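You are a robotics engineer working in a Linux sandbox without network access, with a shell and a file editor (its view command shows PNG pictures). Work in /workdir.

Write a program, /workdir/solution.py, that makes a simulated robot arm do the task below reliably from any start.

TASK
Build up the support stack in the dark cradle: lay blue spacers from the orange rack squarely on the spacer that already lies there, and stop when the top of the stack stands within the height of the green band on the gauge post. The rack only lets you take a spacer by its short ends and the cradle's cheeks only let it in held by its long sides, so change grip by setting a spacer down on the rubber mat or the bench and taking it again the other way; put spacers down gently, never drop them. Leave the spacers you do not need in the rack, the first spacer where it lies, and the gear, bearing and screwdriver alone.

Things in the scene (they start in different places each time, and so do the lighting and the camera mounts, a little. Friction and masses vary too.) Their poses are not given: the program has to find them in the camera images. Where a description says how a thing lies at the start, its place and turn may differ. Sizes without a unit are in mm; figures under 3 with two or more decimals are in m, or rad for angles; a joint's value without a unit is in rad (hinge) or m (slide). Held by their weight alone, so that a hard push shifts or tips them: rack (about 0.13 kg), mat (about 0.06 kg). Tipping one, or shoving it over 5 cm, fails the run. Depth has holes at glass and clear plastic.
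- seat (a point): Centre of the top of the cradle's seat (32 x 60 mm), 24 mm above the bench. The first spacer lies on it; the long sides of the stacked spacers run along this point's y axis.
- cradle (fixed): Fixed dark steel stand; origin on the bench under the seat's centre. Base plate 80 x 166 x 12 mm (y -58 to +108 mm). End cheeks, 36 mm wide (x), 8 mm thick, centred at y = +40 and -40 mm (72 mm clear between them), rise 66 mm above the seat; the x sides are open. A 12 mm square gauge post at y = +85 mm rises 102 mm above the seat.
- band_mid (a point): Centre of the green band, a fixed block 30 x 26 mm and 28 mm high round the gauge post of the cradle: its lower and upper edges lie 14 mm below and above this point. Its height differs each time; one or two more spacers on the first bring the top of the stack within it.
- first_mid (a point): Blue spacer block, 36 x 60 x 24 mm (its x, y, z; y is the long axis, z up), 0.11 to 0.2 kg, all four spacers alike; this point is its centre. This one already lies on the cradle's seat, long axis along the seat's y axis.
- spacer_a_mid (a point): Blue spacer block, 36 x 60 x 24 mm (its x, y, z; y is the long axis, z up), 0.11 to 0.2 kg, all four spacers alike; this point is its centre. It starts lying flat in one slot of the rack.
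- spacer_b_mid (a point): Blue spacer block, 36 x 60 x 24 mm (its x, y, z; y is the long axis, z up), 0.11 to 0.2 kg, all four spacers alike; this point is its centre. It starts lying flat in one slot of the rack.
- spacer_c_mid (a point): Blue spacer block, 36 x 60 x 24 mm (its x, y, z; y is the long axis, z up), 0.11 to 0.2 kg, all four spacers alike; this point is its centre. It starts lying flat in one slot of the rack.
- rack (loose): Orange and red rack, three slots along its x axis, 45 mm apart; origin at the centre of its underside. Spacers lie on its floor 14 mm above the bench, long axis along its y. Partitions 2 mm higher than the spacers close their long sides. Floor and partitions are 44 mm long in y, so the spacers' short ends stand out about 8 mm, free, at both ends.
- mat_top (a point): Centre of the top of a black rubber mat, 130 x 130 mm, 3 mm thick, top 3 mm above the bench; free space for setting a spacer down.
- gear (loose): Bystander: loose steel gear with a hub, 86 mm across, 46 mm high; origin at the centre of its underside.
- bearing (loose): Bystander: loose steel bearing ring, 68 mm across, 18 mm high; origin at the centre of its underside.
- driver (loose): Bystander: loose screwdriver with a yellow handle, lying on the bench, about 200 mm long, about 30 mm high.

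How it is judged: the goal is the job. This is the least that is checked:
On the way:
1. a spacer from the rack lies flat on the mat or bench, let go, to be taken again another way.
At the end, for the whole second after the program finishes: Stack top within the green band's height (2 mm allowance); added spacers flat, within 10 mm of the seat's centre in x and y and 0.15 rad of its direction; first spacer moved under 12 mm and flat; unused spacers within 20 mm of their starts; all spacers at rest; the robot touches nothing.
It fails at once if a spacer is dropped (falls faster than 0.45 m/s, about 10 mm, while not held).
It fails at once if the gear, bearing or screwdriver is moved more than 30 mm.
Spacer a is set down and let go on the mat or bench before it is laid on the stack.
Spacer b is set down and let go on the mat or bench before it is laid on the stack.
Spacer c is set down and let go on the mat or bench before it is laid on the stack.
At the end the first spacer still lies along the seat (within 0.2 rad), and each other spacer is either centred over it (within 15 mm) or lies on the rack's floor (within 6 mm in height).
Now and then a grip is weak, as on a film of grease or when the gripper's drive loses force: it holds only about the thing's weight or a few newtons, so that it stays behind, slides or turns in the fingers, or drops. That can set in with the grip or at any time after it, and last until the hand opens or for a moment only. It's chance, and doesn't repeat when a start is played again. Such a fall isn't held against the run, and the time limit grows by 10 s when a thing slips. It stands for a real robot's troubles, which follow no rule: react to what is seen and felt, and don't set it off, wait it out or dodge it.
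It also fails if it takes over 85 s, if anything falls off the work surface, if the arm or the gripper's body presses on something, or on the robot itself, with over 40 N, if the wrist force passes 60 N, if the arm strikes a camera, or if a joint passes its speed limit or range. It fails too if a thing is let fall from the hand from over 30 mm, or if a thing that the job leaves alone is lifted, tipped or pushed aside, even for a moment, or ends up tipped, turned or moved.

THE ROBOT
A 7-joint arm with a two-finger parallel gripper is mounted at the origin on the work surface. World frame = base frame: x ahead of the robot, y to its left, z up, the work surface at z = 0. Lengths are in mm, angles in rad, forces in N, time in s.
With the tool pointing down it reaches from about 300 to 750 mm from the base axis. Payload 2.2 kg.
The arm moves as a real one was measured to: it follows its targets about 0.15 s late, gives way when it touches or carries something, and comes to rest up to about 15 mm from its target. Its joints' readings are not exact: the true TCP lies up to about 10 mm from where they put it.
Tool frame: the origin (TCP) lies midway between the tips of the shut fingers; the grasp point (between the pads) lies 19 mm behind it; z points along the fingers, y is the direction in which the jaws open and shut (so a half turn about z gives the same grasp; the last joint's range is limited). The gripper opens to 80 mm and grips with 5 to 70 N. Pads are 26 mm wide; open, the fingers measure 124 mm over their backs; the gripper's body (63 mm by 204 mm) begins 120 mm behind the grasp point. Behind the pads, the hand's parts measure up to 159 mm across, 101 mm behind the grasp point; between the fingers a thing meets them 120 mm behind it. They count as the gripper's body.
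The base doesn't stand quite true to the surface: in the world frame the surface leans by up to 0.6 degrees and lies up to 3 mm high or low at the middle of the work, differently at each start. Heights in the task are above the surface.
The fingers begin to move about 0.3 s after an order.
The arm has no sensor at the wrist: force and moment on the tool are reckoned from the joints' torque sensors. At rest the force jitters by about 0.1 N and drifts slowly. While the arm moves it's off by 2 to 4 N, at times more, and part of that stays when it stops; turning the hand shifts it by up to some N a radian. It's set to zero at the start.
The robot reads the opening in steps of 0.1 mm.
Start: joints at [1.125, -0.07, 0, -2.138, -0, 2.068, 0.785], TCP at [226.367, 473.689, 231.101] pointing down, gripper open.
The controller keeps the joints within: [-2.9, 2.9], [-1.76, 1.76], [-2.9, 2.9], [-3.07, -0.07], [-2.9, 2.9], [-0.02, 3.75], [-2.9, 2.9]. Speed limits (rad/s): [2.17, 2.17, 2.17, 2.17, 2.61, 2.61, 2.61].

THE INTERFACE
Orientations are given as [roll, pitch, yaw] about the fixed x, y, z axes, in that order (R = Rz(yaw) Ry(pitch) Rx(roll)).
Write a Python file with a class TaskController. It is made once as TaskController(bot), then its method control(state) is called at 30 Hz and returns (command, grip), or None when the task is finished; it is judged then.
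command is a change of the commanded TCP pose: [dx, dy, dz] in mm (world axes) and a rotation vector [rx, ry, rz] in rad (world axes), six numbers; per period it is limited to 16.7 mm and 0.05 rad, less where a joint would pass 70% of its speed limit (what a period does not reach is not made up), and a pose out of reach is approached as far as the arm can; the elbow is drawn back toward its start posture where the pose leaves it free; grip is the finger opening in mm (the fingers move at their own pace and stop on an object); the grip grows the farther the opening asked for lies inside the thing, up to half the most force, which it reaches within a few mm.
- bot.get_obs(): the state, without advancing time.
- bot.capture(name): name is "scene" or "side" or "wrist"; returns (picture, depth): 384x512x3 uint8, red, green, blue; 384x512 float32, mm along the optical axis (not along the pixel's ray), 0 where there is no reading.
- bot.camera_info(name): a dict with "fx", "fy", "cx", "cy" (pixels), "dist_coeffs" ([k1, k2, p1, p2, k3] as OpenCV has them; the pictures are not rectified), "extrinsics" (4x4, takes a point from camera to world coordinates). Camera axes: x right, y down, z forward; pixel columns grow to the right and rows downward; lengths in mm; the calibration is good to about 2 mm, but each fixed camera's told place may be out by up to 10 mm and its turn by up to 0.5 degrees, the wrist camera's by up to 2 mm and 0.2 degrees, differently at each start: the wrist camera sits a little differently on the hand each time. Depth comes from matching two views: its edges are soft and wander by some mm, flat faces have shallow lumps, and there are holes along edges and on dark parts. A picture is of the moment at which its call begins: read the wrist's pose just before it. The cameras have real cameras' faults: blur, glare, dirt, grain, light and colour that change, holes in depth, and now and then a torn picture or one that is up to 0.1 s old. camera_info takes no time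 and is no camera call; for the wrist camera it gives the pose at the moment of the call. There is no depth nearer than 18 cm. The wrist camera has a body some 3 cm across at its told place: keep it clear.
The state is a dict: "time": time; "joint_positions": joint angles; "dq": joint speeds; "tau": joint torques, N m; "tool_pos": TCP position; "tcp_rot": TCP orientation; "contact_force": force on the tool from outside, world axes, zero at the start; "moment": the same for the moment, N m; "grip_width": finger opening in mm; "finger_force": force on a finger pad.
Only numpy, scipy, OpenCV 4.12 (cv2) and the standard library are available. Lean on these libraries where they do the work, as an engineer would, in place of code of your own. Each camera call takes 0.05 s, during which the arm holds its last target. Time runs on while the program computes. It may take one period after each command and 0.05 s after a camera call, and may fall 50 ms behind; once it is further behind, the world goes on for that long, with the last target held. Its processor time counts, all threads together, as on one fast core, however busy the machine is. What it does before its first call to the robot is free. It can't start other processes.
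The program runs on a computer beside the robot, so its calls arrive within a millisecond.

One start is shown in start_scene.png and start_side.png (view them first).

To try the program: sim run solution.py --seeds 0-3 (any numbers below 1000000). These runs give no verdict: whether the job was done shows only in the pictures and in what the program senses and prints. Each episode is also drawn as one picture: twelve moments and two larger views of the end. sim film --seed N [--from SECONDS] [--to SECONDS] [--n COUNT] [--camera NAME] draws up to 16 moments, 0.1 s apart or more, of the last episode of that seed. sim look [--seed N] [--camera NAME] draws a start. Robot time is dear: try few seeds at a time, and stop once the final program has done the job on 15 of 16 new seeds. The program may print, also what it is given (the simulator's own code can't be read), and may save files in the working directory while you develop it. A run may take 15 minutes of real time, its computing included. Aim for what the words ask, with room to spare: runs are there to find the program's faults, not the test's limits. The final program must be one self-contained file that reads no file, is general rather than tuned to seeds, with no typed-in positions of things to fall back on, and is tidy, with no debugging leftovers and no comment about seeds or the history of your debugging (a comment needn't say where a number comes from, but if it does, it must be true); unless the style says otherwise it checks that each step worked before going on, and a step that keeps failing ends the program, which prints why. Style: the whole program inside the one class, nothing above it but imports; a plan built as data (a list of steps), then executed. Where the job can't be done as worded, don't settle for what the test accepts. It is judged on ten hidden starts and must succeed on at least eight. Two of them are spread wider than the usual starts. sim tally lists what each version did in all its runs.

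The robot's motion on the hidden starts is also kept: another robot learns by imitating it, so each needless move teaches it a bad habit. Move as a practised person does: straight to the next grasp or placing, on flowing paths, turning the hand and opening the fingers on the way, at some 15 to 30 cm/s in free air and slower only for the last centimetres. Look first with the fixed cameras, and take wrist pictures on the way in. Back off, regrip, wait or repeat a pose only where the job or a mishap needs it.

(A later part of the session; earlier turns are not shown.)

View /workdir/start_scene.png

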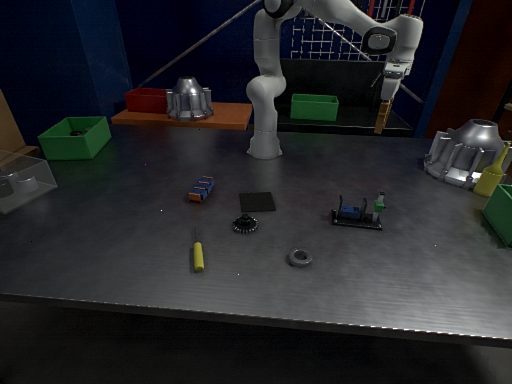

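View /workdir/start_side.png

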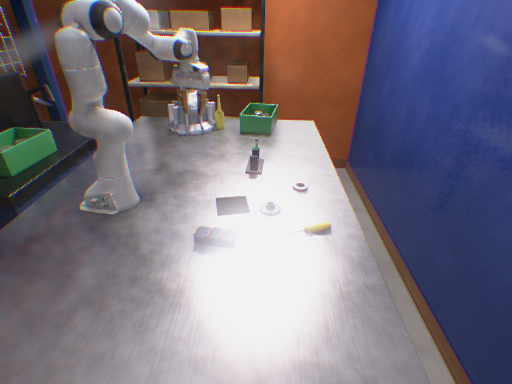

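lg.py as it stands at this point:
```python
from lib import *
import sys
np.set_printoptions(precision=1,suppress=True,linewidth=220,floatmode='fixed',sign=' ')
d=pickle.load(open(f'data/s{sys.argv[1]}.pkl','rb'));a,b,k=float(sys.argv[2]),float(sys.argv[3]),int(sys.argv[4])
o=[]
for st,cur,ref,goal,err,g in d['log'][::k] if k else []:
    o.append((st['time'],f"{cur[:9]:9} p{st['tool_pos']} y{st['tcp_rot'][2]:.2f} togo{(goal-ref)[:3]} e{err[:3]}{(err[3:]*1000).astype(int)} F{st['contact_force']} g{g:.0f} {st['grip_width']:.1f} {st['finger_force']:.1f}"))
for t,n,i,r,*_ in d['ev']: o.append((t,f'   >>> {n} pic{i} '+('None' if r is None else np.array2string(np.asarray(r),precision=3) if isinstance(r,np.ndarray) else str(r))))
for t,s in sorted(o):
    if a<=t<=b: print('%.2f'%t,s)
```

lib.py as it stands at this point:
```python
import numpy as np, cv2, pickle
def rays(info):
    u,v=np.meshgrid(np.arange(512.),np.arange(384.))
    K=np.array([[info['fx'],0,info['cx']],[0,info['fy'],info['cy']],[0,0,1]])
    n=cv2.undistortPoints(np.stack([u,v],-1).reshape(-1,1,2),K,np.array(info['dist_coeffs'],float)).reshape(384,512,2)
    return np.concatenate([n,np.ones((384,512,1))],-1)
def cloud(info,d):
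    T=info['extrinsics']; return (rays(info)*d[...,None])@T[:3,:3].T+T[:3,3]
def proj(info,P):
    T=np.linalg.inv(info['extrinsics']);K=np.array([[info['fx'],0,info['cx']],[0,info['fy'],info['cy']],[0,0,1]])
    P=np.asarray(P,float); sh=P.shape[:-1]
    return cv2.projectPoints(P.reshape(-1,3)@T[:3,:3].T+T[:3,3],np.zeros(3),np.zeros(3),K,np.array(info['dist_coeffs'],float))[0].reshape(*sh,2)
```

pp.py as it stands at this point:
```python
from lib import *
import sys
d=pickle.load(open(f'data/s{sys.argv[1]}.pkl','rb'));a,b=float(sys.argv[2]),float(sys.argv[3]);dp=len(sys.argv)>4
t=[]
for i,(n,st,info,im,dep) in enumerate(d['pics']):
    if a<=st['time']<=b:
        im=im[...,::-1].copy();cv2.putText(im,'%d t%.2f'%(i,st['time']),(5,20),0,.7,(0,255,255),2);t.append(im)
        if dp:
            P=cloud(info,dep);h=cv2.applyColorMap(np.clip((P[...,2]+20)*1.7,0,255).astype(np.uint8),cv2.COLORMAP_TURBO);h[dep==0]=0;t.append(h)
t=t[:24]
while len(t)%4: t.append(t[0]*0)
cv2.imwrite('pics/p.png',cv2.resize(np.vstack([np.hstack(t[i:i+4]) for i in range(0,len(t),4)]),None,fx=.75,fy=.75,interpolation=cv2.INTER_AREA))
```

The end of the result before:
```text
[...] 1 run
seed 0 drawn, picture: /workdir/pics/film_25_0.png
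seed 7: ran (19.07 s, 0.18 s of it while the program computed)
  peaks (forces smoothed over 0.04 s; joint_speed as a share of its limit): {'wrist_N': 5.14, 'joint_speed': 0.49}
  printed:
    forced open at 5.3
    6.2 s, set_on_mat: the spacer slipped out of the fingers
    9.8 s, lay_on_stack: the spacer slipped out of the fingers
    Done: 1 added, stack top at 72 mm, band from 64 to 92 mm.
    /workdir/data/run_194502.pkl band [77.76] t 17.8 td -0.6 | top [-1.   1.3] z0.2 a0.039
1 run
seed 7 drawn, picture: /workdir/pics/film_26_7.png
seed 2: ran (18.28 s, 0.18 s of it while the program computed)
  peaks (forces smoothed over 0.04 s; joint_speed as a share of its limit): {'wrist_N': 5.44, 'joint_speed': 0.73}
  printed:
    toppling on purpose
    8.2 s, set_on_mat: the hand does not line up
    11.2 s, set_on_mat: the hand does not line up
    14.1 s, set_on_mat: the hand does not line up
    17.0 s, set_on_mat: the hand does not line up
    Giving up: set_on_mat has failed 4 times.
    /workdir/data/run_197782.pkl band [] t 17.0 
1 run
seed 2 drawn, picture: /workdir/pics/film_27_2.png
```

```bash
cd /workdir; python3 lg.py 0 10.6 20 6 | cut -c1-200 | grep -v "^ "; python3 lg.py 7 8.8 12 3| grep -v "^ "; python3 - <<'E'
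from lib import *
np.set_printoptions(precision=2,suppress=True,linewidth=200)
for a in pickle.load(open('data/s2.pkl','rb'))['log'][100:240:12]: print('%.1f'%a[0]['time'],a[0]['joint_positions'],a[3],a[4])
E
python3 pp.py 0 10.5 20; cp pics/p.png pics/p1.png; python3 pp.py 7 5 18
```

View /workdir/pics/p1.png

View /workdir/pics/p.png

```text
10.70    >>> see_cradle pic11 [ 449.738 -327.306   56.064   -1.920]
10.70    >>> see_holes pic11 [[ 15.683  -0.744]
10.80 lay_on_st p[ 447.1 -316.5  153.2] y-1.92 togo[ -0.0  -0.0 -17.6] e[  1.6  -6.4 -10.2][ 4  2  3] F[-2.1 -9.7 -0.5] g24 33.9 34.9
11.00 lay_on_st p[ 449.6 -323.7  130.0] y-1.93 togo[ 0.0  0.0 -2.9] e[  0.1  -3.1 -10.2][ 9 -3 20] F[-1.4 -8.9 -1.7] g24 38.7 0.0
11.20 touch_dow p[ 451.9 -328.5  111.9] y-1.93 togo[  0.0   0.0 -44.3] e[ -2.1   1.3 -10.1][ 8 -1 18] F[-2.4 -9.3 -0.7] g24 55.7 0.0
11.40 touch_dow p[ 450.2 -328.2   92.7] y-1.92 togo[  0.0   0.0 -25.2] e[ -0.4   0.9 -10.3][ 3 -4 12] F[-2.2 -9.2  0.1] g24 39.9 0.0
11.60 release   p[ 450.6 -327.2   75.4] y-1.92 togo[ 0.0  0.0  1.3] e[-0.9 -0.1 -7.3][ 0 -2  1] F[-4.5 -7.2 15.6] g80 24.8 8.1
11.80 release   p[ 452.1 -327.9   75.7] y-1.92 togo[ 0.0  0.0  0.0] e[-2.3  0.6 -9.7][ 0 -4 -5] F[-3.3 -7.4 11.6] g80 24.1 5.9
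12.00 release   p[ 454.2 -328.7   74.8] y-1.92 togo[  0.0   0.0  52.9] e[-4.5  1.4 -8.3][  1  -5 -14] F[  0.1 -10.0  14.0] g80 36.4 7.6
12.20 release   p[ 454.9 -329.5   75.1] y-1.92 togo[  0.0   0.0  28.3] e[-5.2  2.2  4.3][  2  -6 -19] F[-1.8 -9.6  8.7] g80 56.3 4.8
12.40 release   p[ 447.1 -324.0   79.5] y-1.91 togo[ 0.0  0.0  4.6] e[ 2.6 -3.3 25.8][-10  -9   2] F[-2.6 -9.2 -2.3] g80 76.2 0.0
12.60 release   p[ 445.2 -322.1  106.5] y-1.90 togo[ 0.0  0.0  0.0] e[ 4.6 -5.3 12.9][-19  -7   1] F[-1.1 -8.4 -0.3] g80 79.9 0.0
12.78    >>> see_stray pic12 (array([ 364.9, -296.6,   17.6]), array([[-0.9, -0.4, -0.0],
12.85 take_by_l p[ 446.3 -324.3  122.1] y-1.91 togo[-81.3  29.4   0.0] e[ 2.7 -2.8 -0.2][-9 -1 -7] F[-1.0 -8.3 -0.6] g56 80.0 0.0
13.05 take_by_l p[ 444.6 -325.6  122.2] y-1.92 togo[-49.8  18.0   0.0] e[-11.3   4.2  -0.2][-8  1 -4] F[ 0.3 -8.7 -0.7] g56 80.0 0.0
13.13    >>> see_loose pic13 [ 365.572 -296.421   29.815    4.305]
13.30 take_by_l p[ 413.0 -320.0  124.0] y-1.94 togo[ -1.8   0.4 -69.2] e[-20.0  12.4  -3.8][-11  -1  22] F[ -0.3 -11.2   0.3] g56 62.6 0.0
13.35    >>> see_loose pic14 [ 364.948 -296.729   30.122    4.305]
13.55 grasp     p[ 363.7 -293.2  107.8] y-1.97 togo[  0.0   0.0 -68.7] e[  3.2  -4.1 -10.7][-3 -9 31] F[-3.1 -8.1  0.3] g56 56.1 0.0
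13.75 grasp     p[ 362.3 -293.0   80.6] y-1.97 togo[  0.0   0.0 -46.9] e[  2.9  -3.8 -10.1][-3  5 -6] F[-1.2 -8.4 -0.9] g56 55.9 0.0
13.95 grasp     p[ 364.1 -298.3   59.9] y-1.98 togo[  0.0   0.0 -26.9] e[  0.9   1.6 -10.4][  0  15 -11] F[-4.0 -8.7  0.6] g56 55.9 0.0
14.15 grasp     p[ 363.6 -296.9   38.6] y-1.99 togo[ 0.0  0.0 -7.1] e[ 1.4  0.2 -9.2][12 10 -3] F[-2.4 -8.5 -0.0] g56 55.9 0.0
14.35 grasp     p[ 364.5 -296.0   19.4] y-2.00 togo[ 0.0  0.0 -0.0] e[ 0.5 -0.7 -4.8][ 18   5   0] F[-2.2 -8.9 -0.8] g24 55.9 0.0
14.55 grasp     p[ 366.2 -298.4   13.1] y-1.99 togo[ 0.0  0.0 -0.0] e[-1.3  1.6 -1.6][ 11   1   0] F[-2.6 -9.9  0.0] g24 55.9 0.0
14.75 grasp     p[ 366.3 -298.2   12.6] y-1.98 togo[ 0.0  0.0 -0.0] e[-1.3  1.5 -1.4][ 4  0  0] F[-2.6 -9.7 -0.5] g24 49.8 0.0
14.95 lay_on_st p[ 366.1 -297.3   11.6] y-1.98 togo[ 84.1 -29.9 114.1] e[-1.2  0.6 -0.1][ 1 -2  2] F[-2.3 -9.6  3.0] g24 33.8 35.0
15.00    >>> see_holes pic15 None
15.20 lay_on_st p[ 366.5 -297.5   12.2] y-1.98 togo[ 84.1 -29.9  91.4] e[-1.6  0.7 10.6][ 0 -2  0] F[ -2.4 -10.1  -2.6] g24 33.8 35.0
15.40 lay_on_st p[ 369.0 -296.9   31.2] y-1.98 togo[ 84.1 -29.9  53.6] e[-4.0  0.2 22.1][ 0 -7 -6] F[-2.3 -9.6 -5.1] g24 33.8 35.0
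15.60 lay_on_st p[ 365.2 -292.8   76.3] y-1.97 togo[ 82.8 -29.5  18.6] e[-0.0 -4.0 13.5][-10 -14  -2] F[-1.5 -9.3 -2.5] g24 33.8 35.0
15.82    >>> see_cradle pic16 [ 449.487 -327.615   56.792   -1.947]
15.85 lay_on_st p[ 365.0 -292.9  116.3] y-1.96 togo[ 48.1 -17.8   0.2] e[ 17.3 -10.0   4.7][-10  -7  -8] F[-4.8 -8.8 -1.8] g24 33.8 35.0
16.03    >>> see_cradle pic17 [ 450.034 -327.877   56.749   -1.956]
16.10 lay_on_st p[ 409.0 -313.4  127.5] y-1.95 togo[ 4.1 -1.6 -0.0] e[20.4 -6.7  0.3][  0   6 -24] F[-0.9 -9.3 -0.5] g24 33.8 35.0
16.25    >>> see_cradle pic18 [ 449.210 -327.285   56.082   -1.938]
16.35 lay_on_st p[ 450.8 -333.0  122.4] y-1.95 togo[ 0.0  0.0 -6.7] e[-2.9  6.1  2.2][ 8  6 -6] F[ -2.6 -10.5  -0.6] g24 33.8 35.0
16.55 lay_on_st p[ 451.4 -330.1  112.4] y-1.95 togo[ 0.0  0.0 -0.3] e[-2.3  2.9  1.4][ 10   1  13] F[-0.9 -8.6 -2.8] g24 33.8 35.0
16.75 lay_on_st p[ 451.4 -329.3  111.2] y-1.95 togo[ 0.0  0.0 -0.0] e[-2.2  2.0 -1.1][  9   0  15] F[-1.8 -8.6 -2.2] g24 33.8 35.0
16.95 touch_dow p[ 451.0 -329.0  110.8] y-1.95 togo[  0.0   0.0 -58.3] e[-1.8  1.7 -1.5][  9   0  16] F[-1.5 -9.4 -2.6] g24 33.8 35.0
17.15 touch_dow p[ 448.0 -326.7  106.0] y-1.95 togo[  0.0   0.0 -40.9] e[ 1.2 -0.6 -5.8][  9   0  19] F[-1.7 -9.3 -1.0] g24 33.8 35.0
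17.35 touch_dow p[ 445.3 -324.7   91.3] y-1.94 togo[  0.0   0.0 -22.8] e[ 3.9 -2.6 -9.2][ 5  3  5] F[-1.9 -9.7 -1.7] g24 33.8 35.0
17.55 touch_dow p[ 446.6 -326.0   75.7] y-1.94 togo[  0.0   0.0 -16.0] e[ 2.6 -1.3 -6.3][ 0  6 -2] F[ -2.7 -10.4  -3.5] g24 33.8 35.0
17.75 touch_dow p[ 446.9 -326.8   67.6] y-1.93 togo[  0.0   0.0 -12.0] e[ 2.3 -0.5 -3.6][-2  6 -2] F[-3.4 -8.6 -2.8] g24 33.8 35.0
17.95 touch_dow p[ 446.6 -326.8   63.0] y-1.93 togo[ 0.0  0.0 -8.0] e[ 2.6 -0.5 -3.1][-3  5  0] F[-2.2 -8.6 -2.0] g24 33.8 35.0
18.15 touch_dow p[ 447.9 -327.1   60.0] y-1.94 togo[ 0.0  0.0 -4.0] e[ 1.4 -0.2 -4.2][-2  3 -1] F[-1.3 -8.7 -1.2] g24 33.8 35.0
18.35 release   p[ 449.2 -327.9   60.1] y-1.94 togo[ 0.0  0.0  0.0] e[ 0.0  0.6 -3.5][ 0  2 -4] F[-2.8 -9.0 -1.9] g80 33.8 35.0
18.55 release   p[ 449.6 -327.8   60.0] y-1.94 togo[ 0.0  0.0  0.0] e[-0.4  0.5 -2.2][ 0  1 -4] F[-1.7 -9.5  0.1] g80 33.8 35.0
18.75 check_sta p[ 449.8 -327.8   60.1] y-1.94 togo[  0.0   0.0  91.2] e[-0.6  0.6  0.6][ 0  1 -4] F[-2.2 -9.3 -0.3] g80 49.5 0.0
18.95 check_sta p[ 453.4 -330.4   67.5] y-1.94 togo[  0.0   0.0  59.5] e[-4.2  3.1 13.0][  0   3 -14] F[ -0.7 -10.3  -2.8] g80 69.4 0.0
19.17    >>> see_new_top pic19 [ 450.496 -326.725   79.206   -0.358]
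19.20 check_sta p[ 450.6 -327.9  112.7] y-1.94 togo[  0.0   0.0  16.0] e[-1.3  0.6 11.0][ 0 -1 -3] F[-2.2 -8.3 -0.4] g80 79.9 0.0
19.40 check_sta p[ 446.5 -324.3  142.4] y-1.94 togo[ 0.0  0.0  0.6] e[ 2.7 -3.0  6.6][ 0 -4  0] F[-2.7 -9.7 -1.0] g80 80.0 0.0
19.60 check_sta p[ 447.6 -324.9  151.5] y-1.94 togo[ 0.0  0.0  0.0] e[ 1.6 -2.4  5.5][ 0 -3 -2] F[-0.9 -7.9 -0.4] g80 80.0 0.0
8.83 grasp     p[ 509.0 -128.0   14.5] y1.07 togo[ 0.0  0.0 -0.0] e[-0.7 -0.0 -2.1][ -4  -3 -13] F[-0.2  0.5 -1.2] g24 55.9 0.0
8.93 grasp     p[ 510.6 -128.5   10.1] y1.07 togo[ 0.0  0.0 -0.0] e[-2.3  0.5  0.7][-4 -2 -7] F[ 0.2  0.2 -0.9] g24 55.9 0.0
9.03 grasp     p[ 511.3 -129.0    9.9] y1.07 togo[ 0.0  0.0 -0.0] e[-3.0  0.9  0.4][-3 -1 -5] F[ 0.0  0.8  0.1] g24 55.9 0.0
9.13 grasp     p[ 511.2 -129.1    9.8] y1.07 togo[ 0.0  0.0 -0.0] e[-2.9  1.0  0.3][-2  0 -5] F[ 0.0  0.8  0.1] g24 54.8 0.0
9.23 grasp     p[ 510.7 -128.8    9.3] y1.07 togo[ 0.0  0.0 -0.0] e[-2.5  0.8  0.8][-2  0 -5] F[ 0.0  0.6 -0.0] g24 46.7 0.0
9.33 grasp     p[ 510.0 -128.4    8.4] y1.07 togo[ 0.0  0.0 -0.0] e[-1.7  0.4  1.7][-2  0 -4] F[-1.3  0.7  0.8] g24 37.0 0.6
9.45    >>> see_holes pic9 None
9.48 lay_on_st p[ 510.0 -128.3    8.3] y1.07 togo[  36.1  336.2  107.4] e[-1.7  0.3  2.8][-2  0 -2] F[-0.6  0.2  0.7] g24 33.9 34.9
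9.58 lay_on_st p[ 510.1 -128.4    8.8] y1.07 togo[  36.1  336.2   97.1] e[-1.8  0.3  6.9][-2  0  0] F[-0.6  0.7 -1.6] g24 35.4 6.6
9.68 lay_on_st p[ 511.8 -128.7   14.0] y1.07 togo[  36.1  336.1   80.8] e[-3.5  0.7 11.6][-2  3  7] F[-1.0 -0.6 -1.2] g24 35.5 4.1
9.78 lay_on_st p[ 512.9 -128.7   26.6] y1.07 togo[  35.9  334.5   61.8] e[-4.5  1.0 14.0][-2  6 16] F[-0.2 -0.3 -3.2] g24 33.3 4.0
9.88 release   p[ 510.9 -127.5   46.4] y1.07 togo[  0.0   0.0 -15.7] e[-2.5  0.6 11.2][-1  8 12] F[ 0.6 -0.7 -0.6] g80 25.2 0.0
9.98 release   p[ 507.0 -125.3   67.6] y1.07 togo[  0.0   0.0 -25.3] e[ 1.4 -1.3  4.6][-2  8  4] F[-0.1  0.2  0.6] g80 24.2 0.0
10.08 release   p[ 502.7 -123.6   82.2] y1.07 togo[  0.0   0.0 -29.0] e[ 5.8 -2.8 -0.2][-3  8 -1] F[-0.5  0.2  1.2] g80 24.1 0.0
10.18 release   p[ 500.5 -122.8   87.6] y1.07 togo[  0.0   0.0 -26.7] e[ 7.9 -3.6 -1.2][-3  9 -3] F[-1.1  0.0 -0.4] g80 27.3 0.0
10.28 release   p[ 499.9 -122.4   86.6] y1.07 togo[ 0.0  0.0  3.1] e[ 8.5 -3.9 -1.4][-3  8 -5] F[ 0.1  0.2 -0.4] g80 36.4 0.0
10.37    >>> see_stray pic10 None
10.43 release   p[ 497.6 -121.9   80.8] y1.07 togo[-19.9 -45.9   4.3] e[10.4 -5.6  1.9][ -3   5 -15] F[-0.4  0.6 -0.3] g80 51.3 0.0
10.53 release   p[ 500.7 -123.5   81.0] y1.07 togo[-13.1 -30.3   0.2] e[  4.5 -10.5   4.1][ -3   5 -12] F[-0.7  1.8 -1.5] g80 61.4 0.0
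10.63 release   p[ 506.2 -131.4   86.1] y1.07 togo[ -4.9 -11.4   0.0] e[ -7.0 -16.3   1.2][ 2  5  0] F[ 1.5  1.6  0.9] g80 71.3 0.0
10.73 release   p[ 503.4 -147.7   87.5] y1.06 togo[-0.7 -1.5 -0.0] e[-10.7 -15.0   0.8][ 7  1  4] F[ 0.5  0.2 -0.3] g80 78.6 0.0
10.83 release   p[ 496.4 -166.5   86.7] y1.06 togo[ 0.0  0.0 -0.0] e[-7.7 -5.5  1.9][ 8  0  3] F[ 0.1  0.1  0.5] g80 79.9 0.0
10.93 release   p[ 491.5 -177.2   85.9] y1.06 togo[ 0.0  0.0 -0.0] e[-4.5  1.4  2.8][ 9 -1  1] F[ 0.6 -0.3  0.8] g80 80.0 0.0
11.03 take_by_l p[ 490.5 -178.6   85.8] y1.06 togo[ 25.2  44.7   0.0] e[-3.9  1.2  2.6][10 -1  1] F[ 1.2  1.4  0.1] g56 80.0 0.0
11.08    >>> see_stray pic11 (array([ 512.0, -132.0,   16.0]), array([[-0.9, -0.5, -0.0],
11.20    >>> see_loose pic12 [ 510.725 -132.314   27.963    4.210]
11.23 take_by_l p[ 489.4 -177.8   87.6] y1.06 togo[14.7 27.8 -9.1] e[ 0.2  6.2 -0.4][ 8  0  2] F[ 0.8  0.2  0.1] g56 80.0 0.0
11.33 take_by_l p[ 489.5 -174.5   87.4] y1.07 togo[  5.3  10.2 -20.4] e[ 6.8 15.0 -3.9][ 1  0  1] F[ 0.5 -3.5  0.2] g56 80.0 0.0
11.42    >>> see_loose pic13 [ 511.003 -131.757   28.070    4.203]
11.48 take_by_l p[ 495.1 -151.4   82.3] y1.08 togo[  0.1   0.1 -16.1] e[ 11.3  10.8 -12.1][-13   1  -6] F[ 1.7  0.2  0.9] g56 73.8 0.0
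11.58 take_by_l p[ 501.5 -137.7   73.1] y1.08 togo[ 0.0  0.0 -6.9] e[  7.9   2.9 -14.8][-15   2  -3] F[-0.4 -0.5  2.2] g56 64.3 0.0
11.68 grasp     p[ 507.6 -132.0   58.4] y1.08 togo[  0.0   0.0 -28.2] e[  2.9  -0.7 -10.5][-13   4   3] F[-0.1  0.8  0.8] g56 57.2 0.0
11.78 grasp     p[ 510.7 -132.2   45.0] y1.07 togo[  0.0   0.0 -18.2] e[ 0.1  0.1 -6.7][-12   3   4] F[ 0.8 -0.8  0.1] g56 56.2 0.0
11.88 grasp     p[ 511.9 -132.7   34.5] y1.07 togo[ 0.0  0.0 -8.2] e[-1.0  0.8 -5.9][-10   2   0] F[-0.5  0.3 -0.3] g56 56.1 0.0
11.98 grasp     p[ 511.9 -132.7   25.2] y1.07 togo[ 0.0  0.0 -1.6] e[-0.9  0.9 -5.8][-6  1 -1] F[ 0.9 -0.4 -0.2] g56 55.9 0.0
3.8 [ 0.49  0.44 -0.16 -2.02  0.13  2.45  1.72] [568.11 193.12  24.45  -0.68   0.     0.  ] [-0.32 -2.48 -1.56  0.01 -0.01 -0.  ]
4.2 [ 0.47  0.43 -0.15 -2.02  0.11  2.45  1.72] [425.   -15.    68.3   -1.14  -1.15   0.  ] [-3.33 -2.18 14.7  -0.   -0.   -0.01]
4.6 [ 0.48  0.29 -0.16 -2.12 -0.05  2.44  1.86] [425.   -15.    68.3   -1.14  -1.15   0.  ] [-11.96  -3.35  -6.65  -0.03  -0.07   0.01]
5.0 [ 0.65  0.16 -0.31 -2.41 -0.68  2.58  2.56] [425.   -15.    58.45  -1.14  -1.15   0.  ] [-19.13 -25.35  -0.47  -0.08  -0.18   0.03]
5.4 [ 1.08  0.14 -0.72 -2.51 -0.89  2.58  2.84] [425.   -15.    58.45  -1.14  -1.15   0.  ] [-47.1  -75.63   1.17  -0.19  -0.48   0.02]
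5.9 [ 1.53  0.32 -1.07 -2.52 -0.75  2.58  2.87] [425.   -15.    50.73  -1.14  -1.15   0.  ] [-45.24 -97.75   4.89  -0.23  -0.5    0.08]
6.3 [ 1.67  0.35 -1.21 -2.56 -0.79  2.65  2.87] [425.   -15.    50.73  -1.14  -1.15   0.  ] [-49.54 -93.93  -2.22  -0.28  -0.48   0.06]
6.7 [ 1.68  0.36 -1.23 -2.57 -0.8   2.67  2.87] [425.   -15.    50.73  -1.14  -1.15   0.  ] [-48.88 -94.17   0.26  -0.29  -0.47   0.06]
7.1 [ 1.68  0.37 -1.23 -2.57 -0.8   2.67  2.87] [425.   -15.    50.73  -1.14  -1.15   0.  ] [-49.06 -94.     0.06  -0.29  -0.47   0.06]
7.5 [ 1.68  0.37 -1.23 -2.57 -0.8   2.67  2.87] [425.   -15.    50.73  -1.14  -1.15   0.  ] [-49.09 -94.     0.01  -0.29  -0.47   0.06]
7.9 [ 1.68  0.37 -1.23 -2.57 -0.8   2.67  2.87] [425.   -15.    50.73  -1.14  -1.15   0.  ] [-49.13 -94.03  -0.01  -0.29  -0.47   0.06]
8.3 [ 1.68  0.37 -1.23 -2.57 -0.8   2.67  2.87] [425.   -15.    58.45  -1.14  -1.15   0.  ] [-49.11 -94.02   0.2   -0.29  -0.47   0.06]
```

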